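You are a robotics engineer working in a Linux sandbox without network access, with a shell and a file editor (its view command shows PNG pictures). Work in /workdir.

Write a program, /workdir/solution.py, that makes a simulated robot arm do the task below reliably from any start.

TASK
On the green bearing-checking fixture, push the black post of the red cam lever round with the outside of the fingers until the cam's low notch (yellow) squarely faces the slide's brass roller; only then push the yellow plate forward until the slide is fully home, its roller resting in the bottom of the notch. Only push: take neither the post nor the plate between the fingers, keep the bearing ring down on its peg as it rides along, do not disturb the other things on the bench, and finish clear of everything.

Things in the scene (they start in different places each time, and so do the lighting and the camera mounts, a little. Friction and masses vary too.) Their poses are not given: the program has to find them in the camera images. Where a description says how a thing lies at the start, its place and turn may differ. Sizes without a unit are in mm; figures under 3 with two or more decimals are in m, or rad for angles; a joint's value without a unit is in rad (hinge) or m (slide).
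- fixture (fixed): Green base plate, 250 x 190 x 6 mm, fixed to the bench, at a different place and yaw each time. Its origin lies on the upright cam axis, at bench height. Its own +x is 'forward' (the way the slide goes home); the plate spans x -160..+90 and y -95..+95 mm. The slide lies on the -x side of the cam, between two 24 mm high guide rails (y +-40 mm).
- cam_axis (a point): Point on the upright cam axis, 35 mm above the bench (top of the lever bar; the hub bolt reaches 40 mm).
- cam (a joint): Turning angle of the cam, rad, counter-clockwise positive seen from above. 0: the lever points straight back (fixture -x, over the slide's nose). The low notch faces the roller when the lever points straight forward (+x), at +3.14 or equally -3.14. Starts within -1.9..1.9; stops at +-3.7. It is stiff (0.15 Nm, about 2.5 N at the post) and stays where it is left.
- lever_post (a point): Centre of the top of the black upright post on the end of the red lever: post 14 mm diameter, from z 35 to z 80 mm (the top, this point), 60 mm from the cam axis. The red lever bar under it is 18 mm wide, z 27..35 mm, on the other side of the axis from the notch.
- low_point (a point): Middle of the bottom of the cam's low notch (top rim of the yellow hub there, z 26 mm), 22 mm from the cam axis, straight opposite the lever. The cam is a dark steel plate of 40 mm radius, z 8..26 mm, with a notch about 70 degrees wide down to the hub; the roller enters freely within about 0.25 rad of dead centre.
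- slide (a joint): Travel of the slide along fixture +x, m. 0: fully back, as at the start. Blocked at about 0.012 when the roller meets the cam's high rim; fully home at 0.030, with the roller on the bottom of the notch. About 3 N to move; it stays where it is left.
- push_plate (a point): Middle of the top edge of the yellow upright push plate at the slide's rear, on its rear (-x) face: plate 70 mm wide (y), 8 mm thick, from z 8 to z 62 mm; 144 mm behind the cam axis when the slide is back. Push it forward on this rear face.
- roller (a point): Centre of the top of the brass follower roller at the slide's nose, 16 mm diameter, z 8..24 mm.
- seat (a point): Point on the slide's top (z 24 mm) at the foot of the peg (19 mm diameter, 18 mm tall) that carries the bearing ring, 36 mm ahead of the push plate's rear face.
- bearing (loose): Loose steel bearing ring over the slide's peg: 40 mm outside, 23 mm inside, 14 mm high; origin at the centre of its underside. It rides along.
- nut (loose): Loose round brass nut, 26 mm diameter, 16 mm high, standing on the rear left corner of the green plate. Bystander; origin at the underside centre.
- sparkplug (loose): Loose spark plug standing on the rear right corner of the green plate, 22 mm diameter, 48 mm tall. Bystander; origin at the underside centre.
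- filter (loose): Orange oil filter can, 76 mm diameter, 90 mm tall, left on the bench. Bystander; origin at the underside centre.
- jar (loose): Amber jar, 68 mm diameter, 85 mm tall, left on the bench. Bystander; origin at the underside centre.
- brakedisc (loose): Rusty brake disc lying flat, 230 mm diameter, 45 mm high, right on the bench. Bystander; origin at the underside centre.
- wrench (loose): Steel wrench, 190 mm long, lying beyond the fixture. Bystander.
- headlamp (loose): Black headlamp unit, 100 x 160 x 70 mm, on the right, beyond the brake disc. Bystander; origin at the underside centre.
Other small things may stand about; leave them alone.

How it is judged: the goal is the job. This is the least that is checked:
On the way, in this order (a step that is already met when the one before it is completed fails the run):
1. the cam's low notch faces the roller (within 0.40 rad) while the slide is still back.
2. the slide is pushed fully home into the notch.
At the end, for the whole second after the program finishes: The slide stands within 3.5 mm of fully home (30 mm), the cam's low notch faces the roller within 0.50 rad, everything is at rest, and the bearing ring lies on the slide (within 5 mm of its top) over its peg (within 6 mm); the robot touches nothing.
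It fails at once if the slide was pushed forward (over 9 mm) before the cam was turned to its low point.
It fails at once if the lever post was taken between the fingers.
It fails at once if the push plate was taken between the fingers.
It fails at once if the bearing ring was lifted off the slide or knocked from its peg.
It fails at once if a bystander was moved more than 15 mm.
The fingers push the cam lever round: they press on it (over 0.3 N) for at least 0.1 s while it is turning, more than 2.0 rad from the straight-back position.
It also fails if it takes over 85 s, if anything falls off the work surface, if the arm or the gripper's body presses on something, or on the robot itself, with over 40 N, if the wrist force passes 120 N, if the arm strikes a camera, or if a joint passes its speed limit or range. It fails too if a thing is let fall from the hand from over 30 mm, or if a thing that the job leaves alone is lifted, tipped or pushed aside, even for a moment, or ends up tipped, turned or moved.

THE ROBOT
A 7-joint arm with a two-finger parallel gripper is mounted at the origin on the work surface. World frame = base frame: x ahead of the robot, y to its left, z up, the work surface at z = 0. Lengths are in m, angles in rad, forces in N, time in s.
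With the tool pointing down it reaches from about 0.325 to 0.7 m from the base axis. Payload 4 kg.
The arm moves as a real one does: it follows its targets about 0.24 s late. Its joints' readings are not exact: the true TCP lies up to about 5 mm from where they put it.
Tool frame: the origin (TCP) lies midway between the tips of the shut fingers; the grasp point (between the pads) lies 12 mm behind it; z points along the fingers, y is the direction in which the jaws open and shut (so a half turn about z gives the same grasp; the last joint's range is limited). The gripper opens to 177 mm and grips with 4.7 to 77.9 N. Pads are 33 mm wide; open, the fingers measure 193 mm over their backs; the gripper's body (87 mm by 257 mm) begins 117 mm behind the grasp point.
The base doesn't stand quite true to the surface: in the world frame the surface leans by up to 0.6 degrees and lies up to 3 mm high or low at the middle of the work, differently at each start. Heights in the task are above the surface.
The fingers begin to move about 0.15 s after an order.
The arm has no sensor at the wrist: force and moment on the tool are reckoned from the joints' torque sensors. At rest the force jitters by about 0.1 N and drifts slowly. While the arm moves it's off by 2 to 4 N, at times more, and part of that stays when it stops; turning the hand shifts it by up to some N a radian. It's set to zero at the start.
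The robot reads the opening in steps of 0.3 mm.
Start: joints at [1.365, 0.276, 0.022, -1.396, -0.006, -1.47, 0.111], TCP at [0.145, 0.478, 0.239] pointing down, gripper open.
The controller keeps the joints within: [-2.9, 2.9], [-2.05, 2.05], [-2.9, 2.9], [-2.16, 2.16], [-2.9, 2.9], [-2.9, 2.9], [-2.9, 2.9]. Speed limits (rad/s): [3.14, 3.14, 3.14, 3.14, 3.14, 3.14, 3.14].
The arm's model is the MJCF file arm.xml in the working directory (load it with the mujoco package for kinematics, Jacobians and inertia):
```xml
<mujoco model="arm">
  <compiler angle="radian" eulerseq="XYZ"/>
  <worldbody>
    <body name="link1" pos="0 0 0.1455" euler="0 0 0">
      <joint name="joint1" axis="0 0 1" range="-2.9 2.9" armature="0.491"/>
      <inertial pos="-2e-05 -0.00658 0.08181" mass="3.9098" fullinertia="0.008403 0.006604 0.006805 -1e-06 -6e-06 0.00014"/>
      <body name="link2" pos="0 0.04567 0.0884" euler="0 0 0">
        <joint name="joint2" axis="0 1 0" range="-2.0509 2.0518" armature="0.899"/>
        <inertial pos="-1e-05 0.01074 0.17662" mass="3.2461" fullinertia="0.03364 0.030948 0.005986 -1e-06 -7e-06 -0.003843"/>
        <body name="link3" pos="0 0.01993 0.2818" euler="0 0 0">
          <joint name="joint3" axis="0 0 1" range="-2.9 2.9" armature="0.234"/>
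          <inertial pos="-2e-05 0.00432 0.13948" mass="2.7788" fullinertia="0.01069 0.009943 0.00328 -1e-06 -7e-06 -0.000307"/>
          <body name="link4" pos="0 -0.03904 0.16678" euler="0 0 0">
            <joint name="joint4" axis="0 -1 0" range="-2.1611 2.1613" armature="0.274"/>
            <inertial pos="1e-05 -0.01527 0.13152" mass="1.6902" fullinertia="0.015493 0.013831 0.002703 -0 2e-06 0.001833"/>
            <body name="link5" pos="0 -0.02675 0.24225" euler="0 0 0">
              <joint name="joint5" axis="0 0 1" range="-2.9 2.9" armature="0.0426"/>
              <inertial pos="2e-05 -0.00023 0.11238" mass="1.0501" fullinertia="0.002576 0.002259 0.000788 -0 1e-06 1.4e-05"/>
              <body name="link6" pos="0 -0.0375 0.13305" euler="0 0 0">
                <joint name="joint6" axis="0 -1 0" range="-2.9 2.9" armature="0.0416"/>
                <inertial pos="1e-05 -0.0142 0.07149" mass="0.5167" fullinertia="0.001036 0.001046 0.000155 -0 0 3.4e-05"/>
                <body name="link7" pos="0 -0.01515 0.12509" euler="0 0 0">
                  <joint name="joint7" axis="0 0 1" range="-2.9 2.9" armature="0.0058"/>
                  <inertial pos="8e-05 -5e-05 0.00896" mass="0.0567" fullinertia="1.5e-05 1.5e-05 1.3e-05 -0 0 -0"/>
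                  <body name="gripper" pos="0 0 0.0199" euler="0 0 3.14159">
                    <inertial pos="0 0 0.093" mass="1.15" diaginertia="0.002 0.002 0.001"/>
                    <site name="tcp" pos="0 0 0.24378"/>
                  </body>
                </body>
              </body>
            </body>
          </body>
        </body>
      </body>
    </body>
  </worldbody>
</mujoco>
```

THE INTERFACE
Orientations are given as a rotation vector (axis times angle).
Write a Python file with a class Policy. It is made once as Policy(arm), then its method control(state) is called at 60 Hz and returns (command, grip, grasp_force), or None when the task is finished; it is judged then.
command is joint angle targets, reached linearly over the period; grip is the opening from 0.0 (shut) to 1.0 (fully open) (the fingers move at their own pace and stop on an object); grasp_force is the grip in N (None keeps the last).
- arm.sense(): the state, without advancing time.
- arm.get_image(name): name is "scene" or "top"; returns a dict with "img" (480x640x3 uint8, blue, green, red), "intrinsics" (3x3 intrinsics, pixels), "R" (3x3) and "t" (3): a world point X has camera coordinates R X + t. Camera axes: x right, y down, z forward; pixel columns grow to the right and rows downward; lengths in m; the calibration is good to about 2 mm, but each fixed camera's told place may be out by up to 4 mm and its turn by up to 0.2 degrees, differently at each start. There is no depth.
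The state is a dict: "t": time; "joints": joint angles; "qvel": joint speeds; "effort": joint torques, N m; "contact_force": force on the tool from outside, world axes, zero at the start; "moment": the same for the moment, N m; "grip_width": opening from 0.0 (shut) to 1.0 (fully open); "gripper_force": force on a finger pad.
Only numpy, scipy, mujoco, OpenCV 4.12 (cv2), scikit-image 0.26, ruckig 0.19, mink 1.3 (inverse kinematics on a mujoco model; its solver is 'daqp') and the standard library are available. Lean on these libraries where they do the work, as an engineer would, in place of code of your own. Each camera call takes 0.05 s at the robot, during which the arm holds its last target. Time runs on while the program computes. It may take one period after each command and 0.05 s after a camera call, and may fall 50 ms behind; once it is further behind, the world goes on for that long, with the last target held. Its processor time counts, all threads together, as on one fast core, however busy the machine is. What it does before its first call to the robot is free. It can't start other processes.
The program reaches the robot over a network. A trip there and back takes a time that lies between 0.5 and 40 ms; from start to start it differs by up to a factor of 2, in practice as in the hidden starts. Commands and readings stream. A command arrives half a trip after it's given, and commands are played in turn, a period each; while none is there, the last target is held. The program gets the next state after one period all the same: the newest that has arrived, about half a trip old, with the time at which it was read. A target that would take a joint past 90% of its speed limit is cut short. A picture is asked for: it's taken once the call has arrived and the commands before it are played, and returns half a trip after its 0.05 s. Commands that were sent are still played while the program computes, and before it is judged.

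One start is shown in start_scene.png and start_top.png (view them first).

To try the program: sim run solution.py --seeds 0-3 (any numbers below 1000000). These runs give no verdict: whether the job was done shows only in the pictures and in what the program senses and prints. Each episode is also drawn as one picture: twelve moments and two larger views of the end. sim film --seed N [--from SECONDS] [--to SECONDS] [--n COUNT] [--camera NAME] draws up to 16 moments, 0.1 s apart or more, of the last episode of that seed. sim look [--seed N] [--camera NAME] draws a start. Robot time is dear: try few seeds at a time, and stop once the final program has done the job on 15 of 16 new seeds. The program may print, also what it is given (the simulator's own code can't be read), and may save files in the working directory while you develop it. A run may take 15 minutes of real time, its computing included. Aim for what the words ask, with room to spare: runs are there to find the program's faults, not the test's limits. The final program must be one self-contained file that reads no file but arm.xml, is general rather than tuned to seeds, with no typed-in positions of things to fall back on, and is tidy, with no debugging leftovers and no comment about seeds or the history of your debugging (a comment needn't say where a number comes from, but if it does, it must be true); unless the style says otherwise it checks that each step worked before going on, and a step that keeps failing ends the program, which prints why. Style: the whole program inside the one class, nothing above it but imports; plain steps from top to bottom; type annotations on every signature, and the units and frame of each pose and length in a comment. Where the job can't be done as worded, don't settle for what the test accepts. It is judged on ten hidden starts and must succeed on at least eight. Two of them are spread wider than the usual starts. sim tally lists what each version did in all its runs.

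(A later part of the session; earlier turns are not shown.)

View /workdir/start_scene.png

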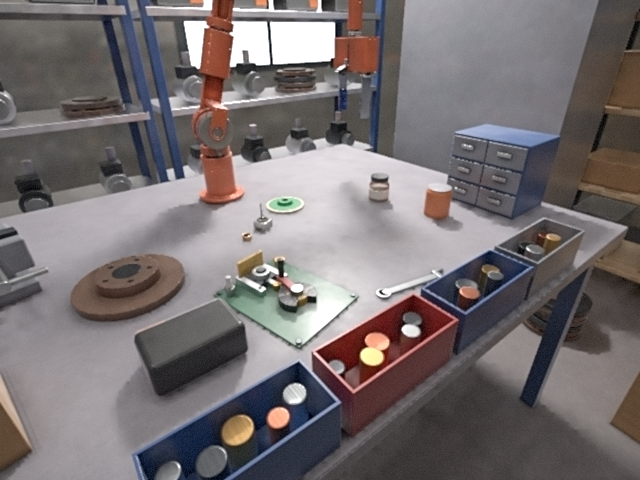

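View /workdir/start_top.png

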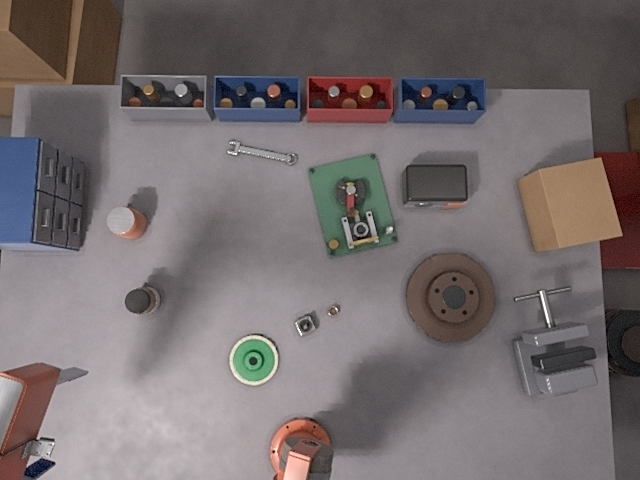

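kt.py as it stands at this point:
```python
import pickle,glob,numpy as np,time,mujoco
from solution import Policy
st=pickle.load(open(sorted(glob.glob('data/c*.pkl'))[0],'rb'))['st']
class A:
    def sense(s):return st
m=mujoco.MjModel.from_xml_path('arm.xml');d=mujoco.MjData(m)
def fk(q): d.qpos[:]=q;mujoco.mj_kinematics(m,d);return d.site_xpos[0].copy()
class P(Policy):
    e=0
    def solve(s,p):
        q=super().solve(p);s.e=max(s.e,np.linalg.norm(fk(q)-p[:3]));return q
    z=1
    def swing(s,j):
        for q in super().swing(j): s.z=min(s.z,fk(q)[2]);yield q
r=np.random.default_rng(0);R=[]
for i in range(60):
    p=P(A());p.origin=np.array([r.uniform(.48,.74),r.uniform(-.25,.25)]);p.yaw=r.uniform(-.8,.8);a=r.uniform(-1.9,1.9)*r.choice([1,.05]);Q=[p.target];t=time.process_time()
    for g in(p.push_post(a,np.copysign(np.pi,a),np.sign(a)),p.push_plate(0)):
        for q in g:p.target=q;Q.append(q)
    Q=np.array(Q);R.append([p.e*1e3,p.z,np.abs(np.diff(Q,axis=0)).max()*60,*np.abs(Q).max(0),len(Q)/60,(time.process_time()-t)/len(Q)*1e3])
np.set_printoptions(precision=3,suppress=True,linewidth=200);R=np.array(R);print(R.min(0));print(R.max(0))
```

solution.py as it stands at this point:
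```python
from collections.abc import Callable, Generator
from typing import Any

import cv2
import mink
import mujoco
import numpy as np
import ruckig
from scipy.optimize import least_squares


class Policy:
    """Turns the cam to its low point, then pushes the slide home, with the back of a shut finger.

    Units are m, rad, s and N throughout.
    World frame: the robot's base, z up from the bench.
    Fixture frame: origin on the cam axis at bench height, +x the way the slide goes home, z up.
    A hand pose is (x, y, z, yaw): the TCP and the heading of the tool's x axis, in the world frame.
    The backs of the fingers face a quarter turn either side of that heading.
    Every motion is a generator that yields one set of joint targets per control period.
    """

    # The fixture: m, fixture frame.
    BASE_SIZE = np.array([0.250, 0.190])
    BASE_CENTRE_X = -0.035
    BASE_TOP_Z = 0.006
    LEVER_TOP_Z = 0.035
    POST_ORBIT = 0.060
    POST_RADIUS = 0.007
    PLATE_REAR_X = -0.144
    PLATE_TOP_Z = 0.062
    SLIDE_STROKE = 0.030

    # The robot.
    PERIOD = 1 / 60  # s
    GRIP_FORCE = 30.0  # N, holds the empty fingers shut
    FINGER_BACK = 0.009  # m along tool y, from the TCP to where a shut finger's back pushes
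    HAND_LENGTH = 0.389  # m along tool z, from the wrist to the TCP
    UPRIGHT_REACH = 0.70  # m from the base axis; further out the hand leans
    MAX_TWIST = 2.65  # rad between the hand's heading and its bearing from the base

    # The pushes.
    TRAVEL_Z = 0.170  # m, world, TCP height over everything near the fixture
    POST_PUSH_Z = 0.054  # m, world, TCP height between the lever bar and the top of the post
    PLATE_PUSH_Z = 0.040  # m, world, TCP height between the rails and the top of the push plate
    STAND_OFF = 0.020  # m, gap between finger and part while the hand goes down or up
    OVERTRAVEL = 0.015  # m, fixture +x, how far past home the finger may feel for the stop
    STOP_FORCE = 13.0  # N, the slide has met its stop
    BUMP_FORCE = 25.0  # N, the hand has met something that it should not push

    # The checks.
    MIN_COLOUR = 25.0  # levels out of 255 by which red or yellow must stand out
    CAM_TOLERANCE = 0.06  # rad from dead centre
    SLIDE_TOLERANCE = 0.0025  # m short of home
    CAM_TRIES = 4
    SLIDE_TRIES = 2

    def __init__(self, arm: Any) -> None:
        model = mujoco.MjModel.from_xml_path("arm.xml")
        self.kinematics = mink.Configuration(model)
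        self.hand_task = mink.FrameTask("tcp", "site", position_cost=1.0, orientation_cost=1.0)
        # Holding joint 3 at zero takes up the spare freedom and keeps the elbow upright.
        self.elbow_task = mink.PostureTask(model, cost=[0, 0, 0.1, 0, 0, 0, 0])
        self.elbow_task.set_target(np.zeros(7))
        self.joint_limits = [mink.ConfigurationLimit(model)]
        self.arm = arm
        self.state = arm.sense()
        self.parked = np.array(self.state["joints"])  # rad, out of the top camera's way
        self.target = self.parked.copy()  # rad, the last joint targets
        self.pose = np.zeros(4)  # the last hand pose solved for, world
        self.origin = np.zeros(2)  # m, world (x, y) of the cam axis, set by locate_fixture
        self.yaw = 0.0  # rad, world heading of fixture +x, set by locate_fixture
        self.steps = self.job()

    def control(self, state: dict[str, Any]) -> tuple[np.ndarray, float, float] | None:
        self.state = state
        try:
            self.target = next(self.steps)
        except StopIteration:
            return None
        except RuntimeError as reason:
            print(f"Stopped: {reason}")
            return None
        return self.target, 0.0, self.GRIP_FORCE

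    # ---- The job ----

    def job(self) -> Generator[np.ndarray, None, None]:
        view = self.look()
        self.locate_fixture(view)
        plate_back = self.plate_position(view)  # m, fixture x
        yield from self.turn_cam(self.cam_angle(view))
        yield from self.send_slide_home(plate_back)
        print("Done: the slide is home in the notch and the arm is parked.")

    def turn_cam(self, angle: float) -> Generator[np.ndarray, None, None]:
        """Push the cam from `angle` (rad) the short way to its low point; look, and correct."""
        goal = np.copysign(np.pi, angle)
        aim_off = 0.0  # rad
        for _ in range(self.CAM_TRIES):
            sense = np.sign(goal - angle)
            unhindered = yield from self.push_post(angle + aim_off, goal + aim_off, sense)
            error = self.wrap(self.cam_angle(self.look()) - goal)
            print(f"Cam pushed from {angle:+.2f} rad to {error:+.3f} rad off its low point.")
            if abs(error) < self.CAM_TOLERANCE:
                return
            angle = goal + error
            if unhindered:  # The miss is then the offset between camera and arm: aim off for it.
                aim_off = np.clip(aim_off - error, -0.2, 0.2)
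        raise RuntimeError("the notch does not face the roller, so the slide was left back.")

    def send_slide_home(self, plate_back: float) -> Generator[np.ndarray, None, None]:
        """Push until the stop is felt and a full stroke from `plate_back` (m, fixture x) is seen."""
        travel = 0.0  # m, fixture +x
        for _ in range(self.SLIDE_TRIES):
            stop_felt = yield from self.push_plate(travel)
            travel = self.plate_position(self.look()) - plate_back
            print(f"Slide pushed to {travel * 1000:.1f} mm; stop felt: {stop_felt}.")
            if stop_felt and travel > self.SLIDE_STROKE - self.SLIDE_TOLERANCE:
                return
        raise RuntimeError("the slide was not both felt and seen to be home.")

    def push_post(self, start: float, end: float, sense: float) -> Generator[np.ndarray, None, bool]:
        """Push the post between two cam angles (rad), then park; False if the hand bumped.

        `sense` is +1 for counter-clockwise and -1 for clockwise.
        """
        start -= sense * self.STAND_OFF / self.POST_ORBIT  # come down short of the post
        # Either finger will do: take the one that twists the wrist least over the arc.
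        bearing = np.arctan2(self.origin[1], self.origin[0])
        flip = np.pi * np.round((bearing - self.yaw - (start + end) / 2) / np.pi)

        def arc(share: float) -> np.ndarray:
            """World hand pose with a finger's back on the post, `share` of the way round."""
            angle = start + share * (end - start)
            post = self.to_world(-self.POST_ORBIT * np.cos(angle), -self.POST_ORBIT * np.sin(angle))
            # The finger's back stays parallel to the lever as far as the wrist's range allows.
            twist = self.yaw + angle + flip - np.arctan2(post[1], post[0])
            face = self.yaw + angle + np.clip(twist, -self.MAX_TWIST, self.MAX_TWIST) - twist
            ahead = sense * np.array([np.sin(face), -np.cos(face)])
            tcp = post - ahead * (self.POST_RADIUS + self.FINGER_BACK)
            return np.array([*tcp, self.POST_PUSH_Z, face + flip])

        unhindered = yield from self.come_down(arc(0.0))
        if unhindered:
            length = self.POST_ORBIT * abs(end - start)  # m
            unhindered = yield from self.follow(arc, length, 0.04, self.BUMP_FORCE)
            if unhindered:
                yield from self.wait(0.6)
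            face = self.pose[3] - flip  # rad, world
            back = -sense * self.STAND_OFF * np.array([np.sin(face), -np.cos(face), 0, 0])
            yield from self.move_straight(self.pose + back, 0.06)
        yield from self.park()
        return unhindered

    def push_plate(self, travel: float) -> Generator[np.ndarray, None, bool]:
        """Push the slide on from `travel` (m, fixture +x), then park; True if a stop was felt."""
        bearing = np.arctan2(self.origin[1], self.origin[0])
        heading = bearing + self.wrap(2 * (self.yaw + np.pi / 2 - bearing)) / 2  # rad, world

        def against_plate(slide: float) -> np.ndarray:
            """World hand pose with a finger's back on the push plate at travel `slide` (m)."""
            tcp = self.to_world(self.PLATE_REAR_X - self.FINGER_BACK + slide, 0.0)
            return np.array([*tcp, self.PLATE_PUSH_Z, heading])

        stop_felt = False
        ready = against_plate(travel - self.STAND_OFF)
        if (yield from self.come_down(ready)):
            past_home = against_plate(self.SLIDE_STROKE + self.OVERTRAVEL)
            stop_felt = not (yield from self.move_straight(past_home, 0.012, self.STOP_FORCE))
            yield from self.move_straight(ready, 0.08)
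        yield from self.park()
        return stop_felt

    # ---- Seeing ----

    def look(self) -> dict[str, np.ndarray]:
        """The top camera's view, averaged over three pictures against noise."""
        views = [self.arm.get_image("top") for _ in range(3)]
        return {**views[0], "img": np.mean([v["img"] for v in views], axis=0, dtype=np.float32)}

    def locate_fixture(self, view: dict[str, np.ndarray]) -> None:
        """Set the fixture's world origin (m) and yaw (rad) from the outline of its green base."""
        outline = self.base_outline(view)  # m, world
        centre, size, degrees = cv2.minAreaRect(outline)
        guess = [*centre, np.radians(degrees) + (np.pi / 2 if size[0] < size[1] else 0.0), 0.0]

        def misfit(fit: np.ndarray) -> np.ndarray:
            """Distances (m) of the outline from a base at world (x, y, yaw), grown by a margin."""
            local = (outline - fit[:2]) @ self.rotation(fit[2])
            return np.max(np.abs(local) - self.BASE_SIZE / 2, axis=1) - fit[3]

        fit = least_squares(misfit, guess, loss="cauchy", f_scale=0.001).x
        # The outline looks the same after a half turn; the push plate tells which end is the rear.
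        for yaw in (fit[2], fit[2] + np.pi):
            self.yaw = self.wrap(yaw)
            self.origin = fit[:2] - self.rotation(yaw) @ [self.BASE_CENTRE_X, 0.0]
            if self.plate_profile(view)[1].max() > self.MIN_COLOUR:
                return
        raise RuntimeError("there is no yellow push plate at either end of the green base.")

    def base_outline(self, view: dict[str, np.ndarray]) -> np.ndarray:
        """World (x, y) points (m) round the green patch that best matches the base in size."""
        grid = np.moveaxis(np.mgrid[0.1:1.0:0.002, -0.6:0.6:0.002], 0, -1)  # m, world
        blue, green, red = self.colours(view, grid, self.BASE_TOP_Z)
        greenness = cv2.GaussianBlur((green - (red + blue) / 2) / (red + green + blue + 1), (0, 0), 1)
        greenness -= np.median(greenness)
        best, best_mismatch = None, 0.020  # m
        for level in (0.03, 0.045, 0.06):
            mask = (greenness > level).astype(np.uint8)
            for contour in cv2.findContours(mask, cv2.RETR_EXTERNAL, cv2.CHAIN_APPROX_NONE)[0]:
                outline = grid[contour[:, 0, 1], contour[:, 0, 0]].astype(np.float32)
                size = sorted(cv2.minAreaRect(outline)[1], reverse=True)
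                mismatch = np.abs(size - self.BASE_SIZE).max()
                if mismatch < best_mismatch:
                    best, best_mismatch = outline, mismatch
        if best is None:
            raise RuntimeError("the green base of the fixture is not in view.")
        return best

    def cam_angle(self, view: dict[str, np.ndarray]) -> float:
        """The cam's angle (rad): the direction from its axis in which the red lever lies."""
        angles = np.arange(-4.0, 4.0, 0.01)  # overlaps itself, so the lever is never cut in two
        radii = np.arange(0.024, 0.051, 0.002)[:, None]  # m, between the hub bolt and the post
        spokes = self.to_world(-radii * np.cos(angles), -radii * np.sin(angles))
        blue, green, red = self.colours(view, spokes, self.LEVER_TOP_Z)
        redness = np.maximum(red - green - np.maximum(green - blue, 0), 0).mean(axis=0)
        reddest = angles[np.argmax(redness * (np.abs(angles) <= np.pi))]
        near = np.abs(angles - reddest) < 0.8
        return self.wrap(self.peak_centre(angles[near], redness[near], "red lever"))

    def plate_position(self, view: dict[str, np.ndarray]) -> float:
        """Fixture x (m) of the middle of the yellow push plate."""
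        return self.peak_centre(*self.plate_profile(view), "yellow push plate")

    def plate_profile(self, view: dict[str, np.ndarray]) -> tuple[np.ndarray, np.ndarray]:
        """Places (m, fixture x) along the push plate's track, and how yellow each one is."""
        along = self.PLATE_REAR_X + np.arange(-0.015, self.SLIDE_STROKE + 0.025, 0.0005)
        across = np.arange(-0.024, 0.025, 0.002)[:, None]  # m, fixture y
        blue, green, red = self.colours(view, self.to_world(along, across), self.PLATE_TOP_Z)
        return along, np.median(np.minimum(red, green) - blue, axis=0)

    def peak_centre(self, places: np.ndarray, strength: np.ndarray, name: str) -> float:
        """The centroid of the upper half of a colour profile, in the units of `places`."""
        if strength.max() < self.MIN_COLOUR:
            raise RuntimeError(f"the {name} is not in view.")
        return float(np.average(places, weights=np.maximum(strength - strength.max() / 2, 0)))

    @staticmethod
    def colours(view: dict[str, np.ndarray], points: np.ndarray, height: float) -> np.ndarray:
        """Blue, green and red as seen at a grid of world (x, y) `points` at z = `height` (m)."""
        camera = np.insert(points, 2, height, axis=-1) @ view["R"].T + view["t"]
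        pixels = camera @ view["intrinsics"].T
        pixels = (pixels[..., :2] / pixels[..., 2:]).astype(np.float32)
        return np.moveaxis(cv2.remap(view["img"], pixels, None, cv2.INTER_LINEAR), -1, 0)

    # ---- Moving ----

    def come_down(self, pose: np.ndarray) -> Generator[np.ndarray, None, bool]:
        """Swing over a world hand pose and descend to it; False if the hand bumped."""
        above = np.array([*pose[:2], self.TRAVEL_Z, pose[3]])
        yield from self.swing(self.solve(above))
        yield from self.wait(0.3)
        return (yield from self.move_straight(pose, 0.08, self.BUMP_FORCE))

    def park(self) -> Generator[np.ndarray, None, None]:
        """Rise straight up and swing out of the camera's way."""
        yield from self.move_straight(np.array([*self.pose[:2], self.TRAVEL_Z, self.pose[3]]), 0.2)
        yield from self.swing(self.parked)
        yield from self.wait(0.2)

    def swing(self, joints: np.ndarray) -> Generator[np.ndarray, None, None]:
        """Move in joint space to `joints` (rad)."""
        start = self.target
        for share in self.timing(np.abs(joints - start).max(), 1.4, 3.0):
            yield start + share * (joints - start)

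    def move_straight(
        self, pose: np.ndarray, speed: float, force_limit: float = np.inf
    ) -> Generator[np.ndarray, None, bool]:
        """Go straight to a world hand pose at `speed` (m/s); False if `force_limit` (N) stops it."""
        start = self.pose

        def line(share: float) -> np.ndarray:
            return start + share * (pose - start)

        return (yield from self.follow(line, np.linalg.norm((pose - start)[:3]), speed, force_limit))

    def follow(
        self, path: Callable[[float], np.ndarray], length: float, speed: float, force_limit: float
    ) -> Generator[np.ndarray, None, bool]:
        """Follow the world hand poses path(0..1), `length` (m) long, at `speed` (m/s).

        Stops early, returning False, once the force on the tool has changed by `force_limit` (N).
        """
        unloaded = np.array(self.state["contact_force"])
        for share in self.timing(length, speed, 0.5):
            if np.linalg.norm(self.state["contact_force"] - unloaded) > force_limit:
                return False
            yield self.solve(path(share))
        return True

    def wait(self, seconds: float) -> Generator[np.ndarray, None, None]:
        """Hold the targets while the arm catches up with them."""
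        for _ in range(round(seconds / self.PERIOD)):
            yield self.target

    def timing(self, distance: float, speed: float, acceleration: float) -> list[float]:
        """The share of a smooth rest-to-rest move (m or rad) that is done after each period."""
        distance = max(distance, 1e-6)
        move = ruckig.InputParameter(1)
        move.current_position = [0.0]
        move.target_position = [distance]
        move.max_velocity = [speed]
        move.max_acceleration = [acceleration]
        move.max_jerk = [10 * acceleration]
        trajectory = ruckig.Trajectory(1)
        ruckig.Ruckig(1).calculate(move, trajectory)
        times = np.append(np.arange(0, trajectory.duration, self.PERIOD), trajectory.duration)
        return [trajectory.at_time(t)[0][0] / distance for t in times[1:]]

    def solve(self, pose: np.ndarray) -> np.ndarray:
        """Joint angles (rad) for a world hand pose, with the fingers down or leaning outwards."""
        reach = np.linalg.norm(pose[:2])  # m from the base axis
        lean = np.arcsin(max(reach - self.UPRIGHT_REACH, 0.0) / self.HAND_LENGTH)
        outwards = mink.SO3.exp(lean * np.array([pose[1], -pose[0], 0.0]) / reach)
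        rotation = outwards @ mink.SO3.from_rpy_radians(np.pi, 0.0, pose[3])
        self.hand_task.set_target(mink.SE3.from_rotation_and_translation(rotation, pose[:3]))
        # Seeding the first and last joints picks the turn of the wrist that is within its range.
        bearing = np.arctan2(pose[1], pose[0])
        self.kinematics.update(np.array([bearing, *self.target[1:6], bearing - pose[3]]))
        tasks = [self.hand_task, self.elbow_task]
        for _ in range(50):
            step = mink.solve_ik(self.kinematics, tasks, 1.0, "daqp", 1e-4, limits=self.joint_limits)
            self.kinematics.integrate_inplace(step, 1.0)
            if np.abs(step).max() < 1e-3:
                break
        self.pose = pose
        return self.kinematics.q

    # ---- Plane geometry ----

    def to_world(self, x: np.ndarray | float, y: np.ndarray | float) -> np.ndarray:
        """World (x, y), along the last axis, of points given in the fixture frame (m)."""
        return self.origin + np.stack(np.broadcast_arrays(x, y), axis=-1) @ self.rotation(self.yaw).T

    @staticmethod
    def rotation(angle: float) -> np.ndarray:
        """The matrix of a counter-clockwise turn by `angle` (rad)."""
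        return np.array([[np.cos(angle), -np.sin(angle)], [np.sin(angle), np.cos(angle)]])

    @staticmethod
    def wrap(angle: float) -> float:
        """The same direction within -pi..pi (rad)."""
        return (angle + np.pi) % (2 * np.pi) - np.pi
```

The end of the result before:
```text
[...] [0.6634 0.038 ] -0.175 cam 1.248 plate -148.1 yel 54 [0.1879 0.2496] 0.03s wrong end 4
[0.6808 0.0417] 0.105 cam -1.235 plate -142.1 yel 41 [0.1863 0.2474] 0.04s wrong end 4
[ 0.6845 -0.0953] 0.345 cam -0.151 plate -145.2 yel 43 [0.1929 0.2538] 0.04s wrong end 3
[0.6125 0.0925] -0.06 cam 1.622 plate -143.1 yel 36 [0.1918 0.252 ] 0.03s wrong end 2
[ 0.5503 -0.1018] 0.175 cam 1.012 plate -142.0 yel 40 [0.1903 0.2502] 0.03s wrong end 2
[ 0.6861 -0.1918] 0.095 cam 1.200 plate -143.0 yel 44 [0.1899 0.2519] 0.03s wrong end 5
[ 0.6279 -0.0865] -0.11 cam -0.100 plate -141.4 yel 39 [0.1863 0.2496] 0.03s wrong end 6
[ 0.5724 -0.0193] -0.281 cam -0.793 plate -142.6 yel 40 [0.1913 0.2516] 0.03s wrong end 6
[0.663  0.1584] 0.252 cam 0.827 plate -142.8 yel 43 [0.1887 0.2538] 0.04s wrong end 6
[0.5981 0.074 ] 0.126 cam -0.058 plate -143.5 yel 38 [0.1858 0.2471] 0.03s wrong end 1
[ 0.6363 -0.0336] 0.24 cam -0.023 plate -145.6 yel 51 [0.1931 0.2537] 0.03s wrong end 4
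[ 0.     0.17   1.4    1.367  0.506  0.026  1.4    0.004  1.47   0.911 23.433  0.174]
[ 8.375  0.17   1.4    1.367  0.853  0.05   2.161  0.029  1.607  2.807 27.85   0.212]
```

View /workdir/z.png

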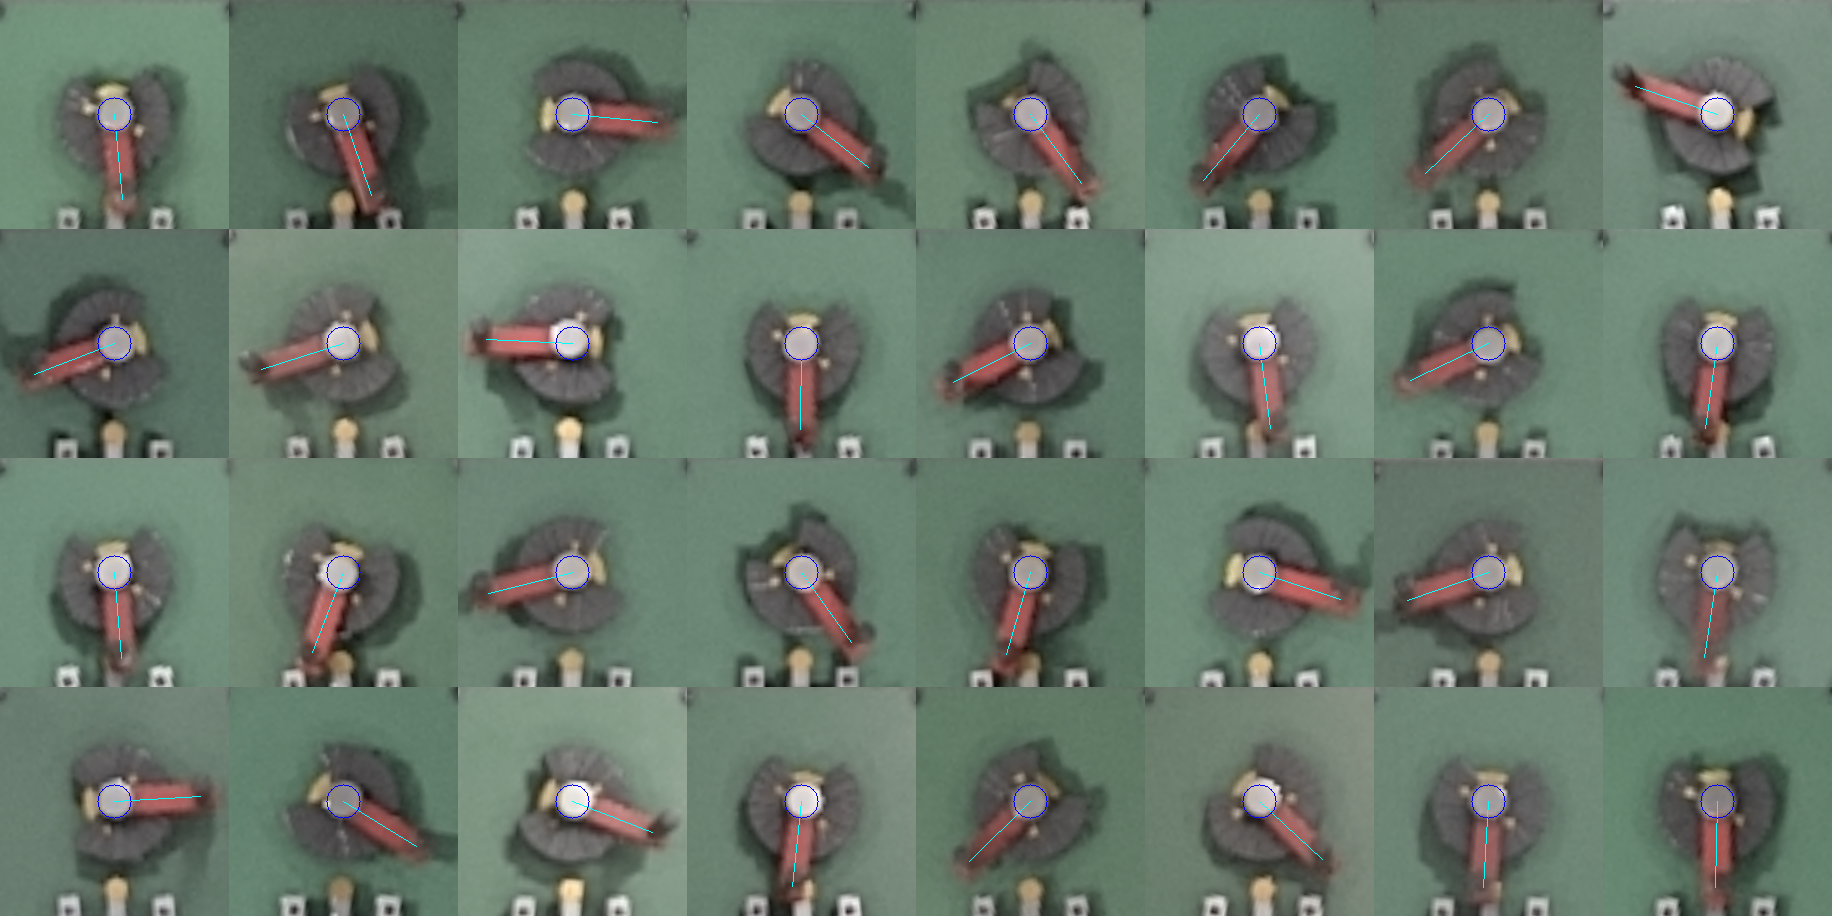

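```bash
cd /workdir; python - <<'E'
s=open('solution.py').read()
s=s.replace("UPRIGHT_REACH = 0.70  # m from the base axis; further out the hand leans","UPRIGHT_REACH = (0.36, 0.70)  # m from the base axis; outside this band the hand leans")
s=s.replace("np.arcsin(max(reach - self.UPRIGHT_REACH, 0.0) / self.HAND_LENGTH)","np.arcsin((reach - np.clip(reach, *self.UPRIGHT_REACH)) / self.HAND_LENGTH)")
s=s.replace("with the fingers down or leaning outwards","with the fingers as upright as reach allows")
s=s.replace("MIN_COLOUR = 25.0","MIN_COLOUR = 16.0")
open('solution.py','w').write(s)
E
python kt.py
cat > dbg_tail.py <<'E'

import pickle
Base=Policy
class Policy(Base):
    def __init__(s,arm):
        super().__init__(arm);s.L=[];s.V=[]
    def look(s):
        v=super().look();s.V.append(v);return v
    def control(s,st):
        r=super().control(st);s.L.append((st,s.target.copy(),s.pose.copy()))
        if r is None:
            n='data/r_%.4f.pkl'%s.origin[0];print(n,s.origin,s.yaw);pickle.dump((s.L,s.V,s.origin,s.yaw),open(n,'wb'))
        return r
E
cat > plot.py <<'E'
import pickle,glob,numpy as np,mujoco,cv2,sys,os
from solution import Policy
m=mujoco.MjModel.from_xml_path('arm.xml');d=mujoco.MjData(m)
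def fk(q): d.qpos[:]=q;mujoco.mj_kinematics(m,d);return d.site_xpos[0].copy()
rows=[]
for f in sorted(glob.glob('data/r_*.pkl'),key=os.path.getmtime)[-int(sys.argv[1]):]:
    L,V,o,y=pickle.load(open(f,'rb'));p=Policy.__new__(Policy);p.origin=o;p.yaw=y;R=p.rotation(y)
    t=np.array([l[0]['t'] for l in L]);F=np.array([l[0]['contact_force'] for l in L]);F[:,:2]=F[:,:2]@R
    X=np.array([fk(l[0]['joints']) for l in L]);X[:,:2]=(X[:,:2]-o)@R
    im=np.full((300,1000,3),255,'u1')
    for k in range(-30,21,10):cv2.line(im,(0,110-k*5),(1000,110-k*5),(200,200,200))
    for v,c in((F[:,0],(0,0,255)),(F[:,1],(0,160,0)),(F[:,2],(255,0,0)),(X[:,2]*80,(0,0,0))):
        cv2.polylines(im,[np.c_[t*1000/t[-1],110-v*5].astype('i4')],0,c)
    cv2.putText(im,f,(5,290),0,.6,(0,0,0))
    i=np.argmin(F[:,0]);print(f,'peak Fx %.1f at t %.1f, slide by joints %.1f'%(F[i,0],t[i],(X[i,0]+.153)*1e3))
    T=[np.moveaxis(p.colours(v,p.to_world(np.arange(.1,-.17,-.0009)[:300,None],np.arange(.1,-.1,-.0009)),.024),0,-1).astype('u1') for v in(V[0],V[1],V[-2],V[-1])]
    rows.append(np.hstack([im]+T))
cv2.imwrite('z.png',np.vstack(rows))
E
cat solution.py dbg_tail.py > dbg.py; sim run dbg.py --seeds 0-2; python plot.py 3
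```

View /workdir/z.png

```text
[ 0.     0.17   1.4    1.367  0.506  0.026  1.4    0.004  1.47   0.911 23.433  0.167]
[ 0.001  0.17   1.4    1.367  0.853  0.026  2.125  0.029  1.607  2.807 27.85   0.188]
seed 0: ran (24.99 s)
  peaks (forces smoothed over 0.04 s; joint_speed as a share of its limit): {'wrist_N': 18.33, 'joint_speed': 0.45}
  printed:
    Cam pushed from +1.47 rad to +0.023 rad off its low point.
    Slide pushed to 29.4 mm; stop felt: True.
    Done: the slide is home in the notch and the arm is parked.
    data/r_0.6397.pkl [ 0.63965814 -0.092732  ] -0.3415588609017508
seed 1: ran (44.1 s)
  peaks (forces smoothed over 0.04 s; joint_speed as a share of its limit): {'wrist_N': 17.25, 'joint_speed': 0.45}
  printed:
    Cam pushed from +0.10 rad to +0.078 rad off its low point.
    Cam pushed from +3.22 rad to +0.063 rad off its low point.
    Cam pushed from +3.20 rad to -0.010 rad off its low point.
    Slide pushed to 29.5 mm; stop felt: True.
    Done: the slide is home in the notch and the arm is parked.
    data/r_0.6244.pkl [0.62440856 0.05748135] 0.3144839025374635
seed 2: ran (35.46 s)
  peaks (forces smoothed over 0.04 s; joint_speed as a share of its limit): {'wrist_N': 16.5, 'joint_speed': 0.45}
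  printed:
    Cam pushed from +0.33 rad to +0.066 rad off its low point.
    Cam pushed from +3.21 rad to -0.001 rad off its low point.
    Slide pushed to 29.5 mm; stop felt: True.
    Done: the slide is home in the notch and the arm is parked.
    data/r_0.6420.pkl [ 0.6420244 -0.0866557] -0.28588764560720925
seed 0 drawn, picture: /workdir/pics/film_12_0.png
seed 1 drawn, picture: /workdir/pics/film_12_1.png
seed 2 drawn, picture: /workdir/pics/film_12_2.png
3 run
data/r_0.6397.pkl peak Fx -15.3 at t 19.9, slide by joints 24.0
data/r_0.6420.pkl peak Fx -13.6 at t 30.4, slide by joints 22.3
data/r_0.6244.pkl peak Fx -18.4 at t 39.0, slide by joints 28.9
```

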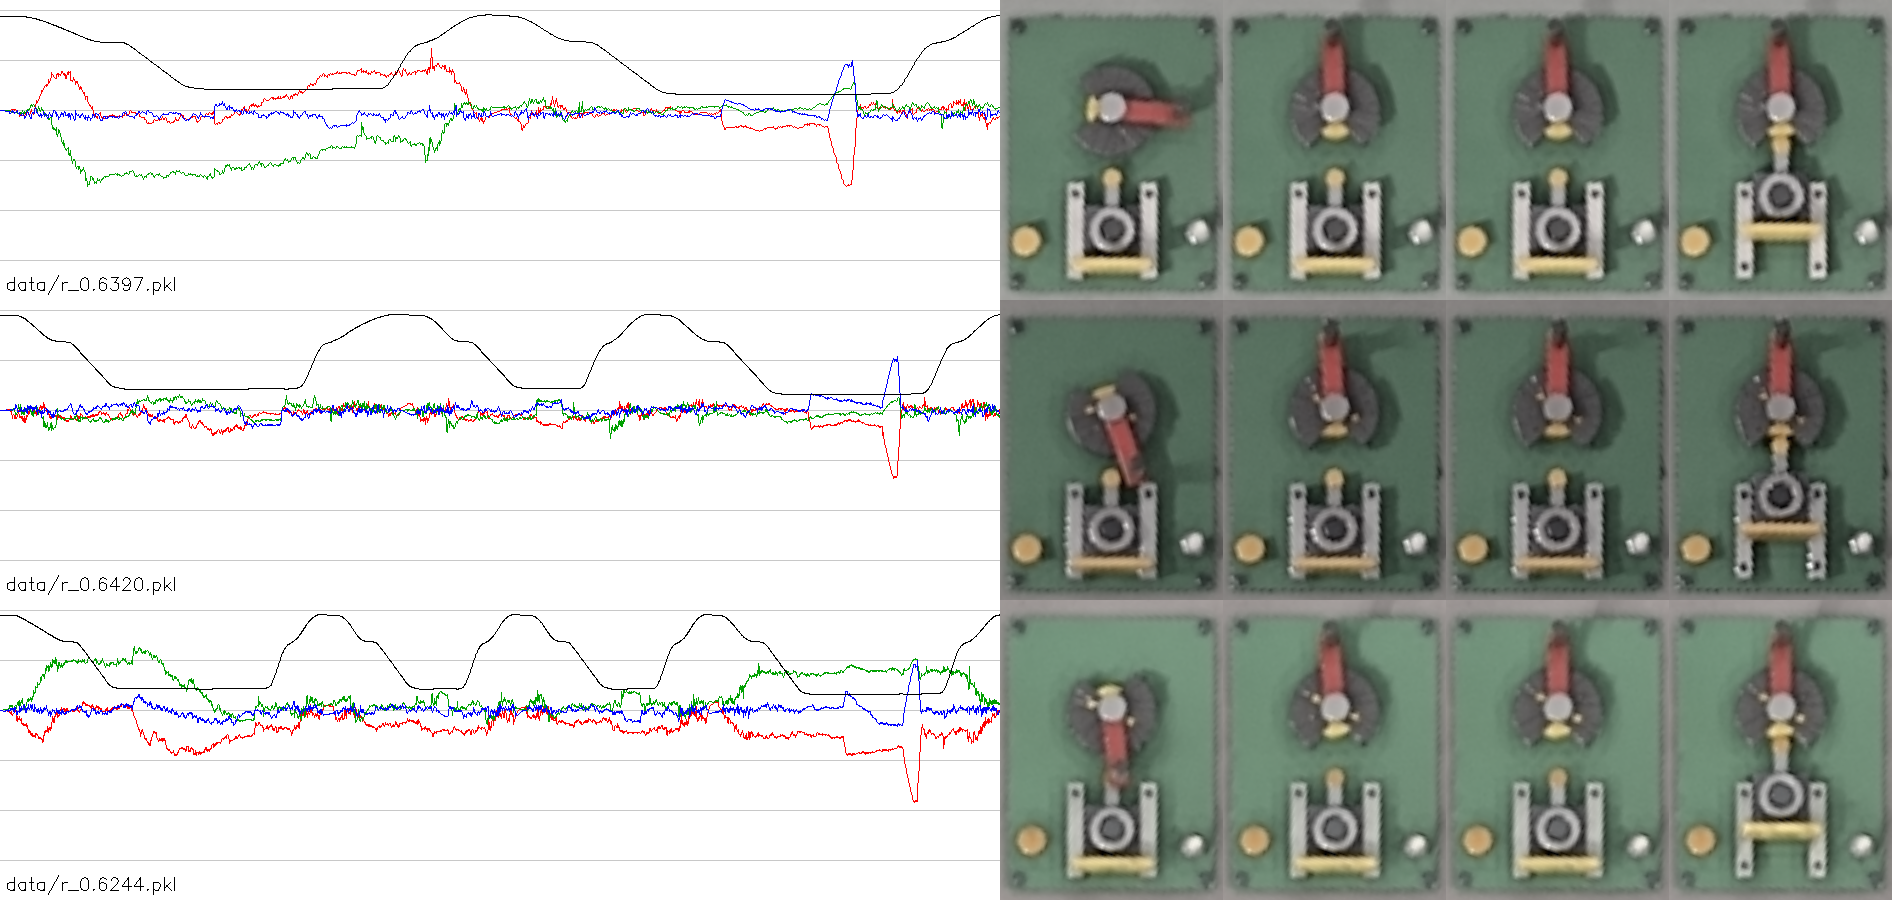

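```bash
cd /workdir; cat > off.py <<'E'
import pickle,glob,numpy as np,mujoco,os
from solution import Policy
m=mujoco.MjModel.from_xml_path('arm.xml');d=mujoco.MjData(m)
def fk(q): d.qpos[:]=q;mujoco.mj_kinematics(m,d);return d.site_xpos[0].copy()
for f in sorted(glob.glob('data/r_*.pkl'),key=os.path.getmtime):
    L,V,o,y=pickle.load(open(f,'rb'));R=Policy.rotation(y)
    L=[l for l in L if abs(l[2][2]-Policy.PLATE_PUSH_Z)<1e-9]
    F=np.array([l[0]['contact_force'][:2]@R for l in L])[:,0];F-=F[:20].mean()
    X=np.array([(fk(l[0]['joints'])[:2]-o)@R for l in L])[:,0]*1e3+153;C=np.array([(l[2][:2]-o)@R for l in L])[:,0]*1e3+153
    print(f,'contact at %.1f, deepest command %.1f, peak %.1f'%(X[np.argmax(F<-2)],C.max(),F.min()))
E
python off.py; sim film --seed 1 --from 3.5 --to 13 --n 12
```

View /workdir/pics/film_12_1.png

```text
data/r_0.6397.pkl contact at -6.1, deepest command 30.2, peak -15.3
data/r_0.6420.pkl contact at -7.9, deepest command 27.8, peak -14.1
data/r_0.6244.pkl contact at -1.2, deepest command 35.8, peak -13.8
picture: /workdir/pics/part_0_1.png
```

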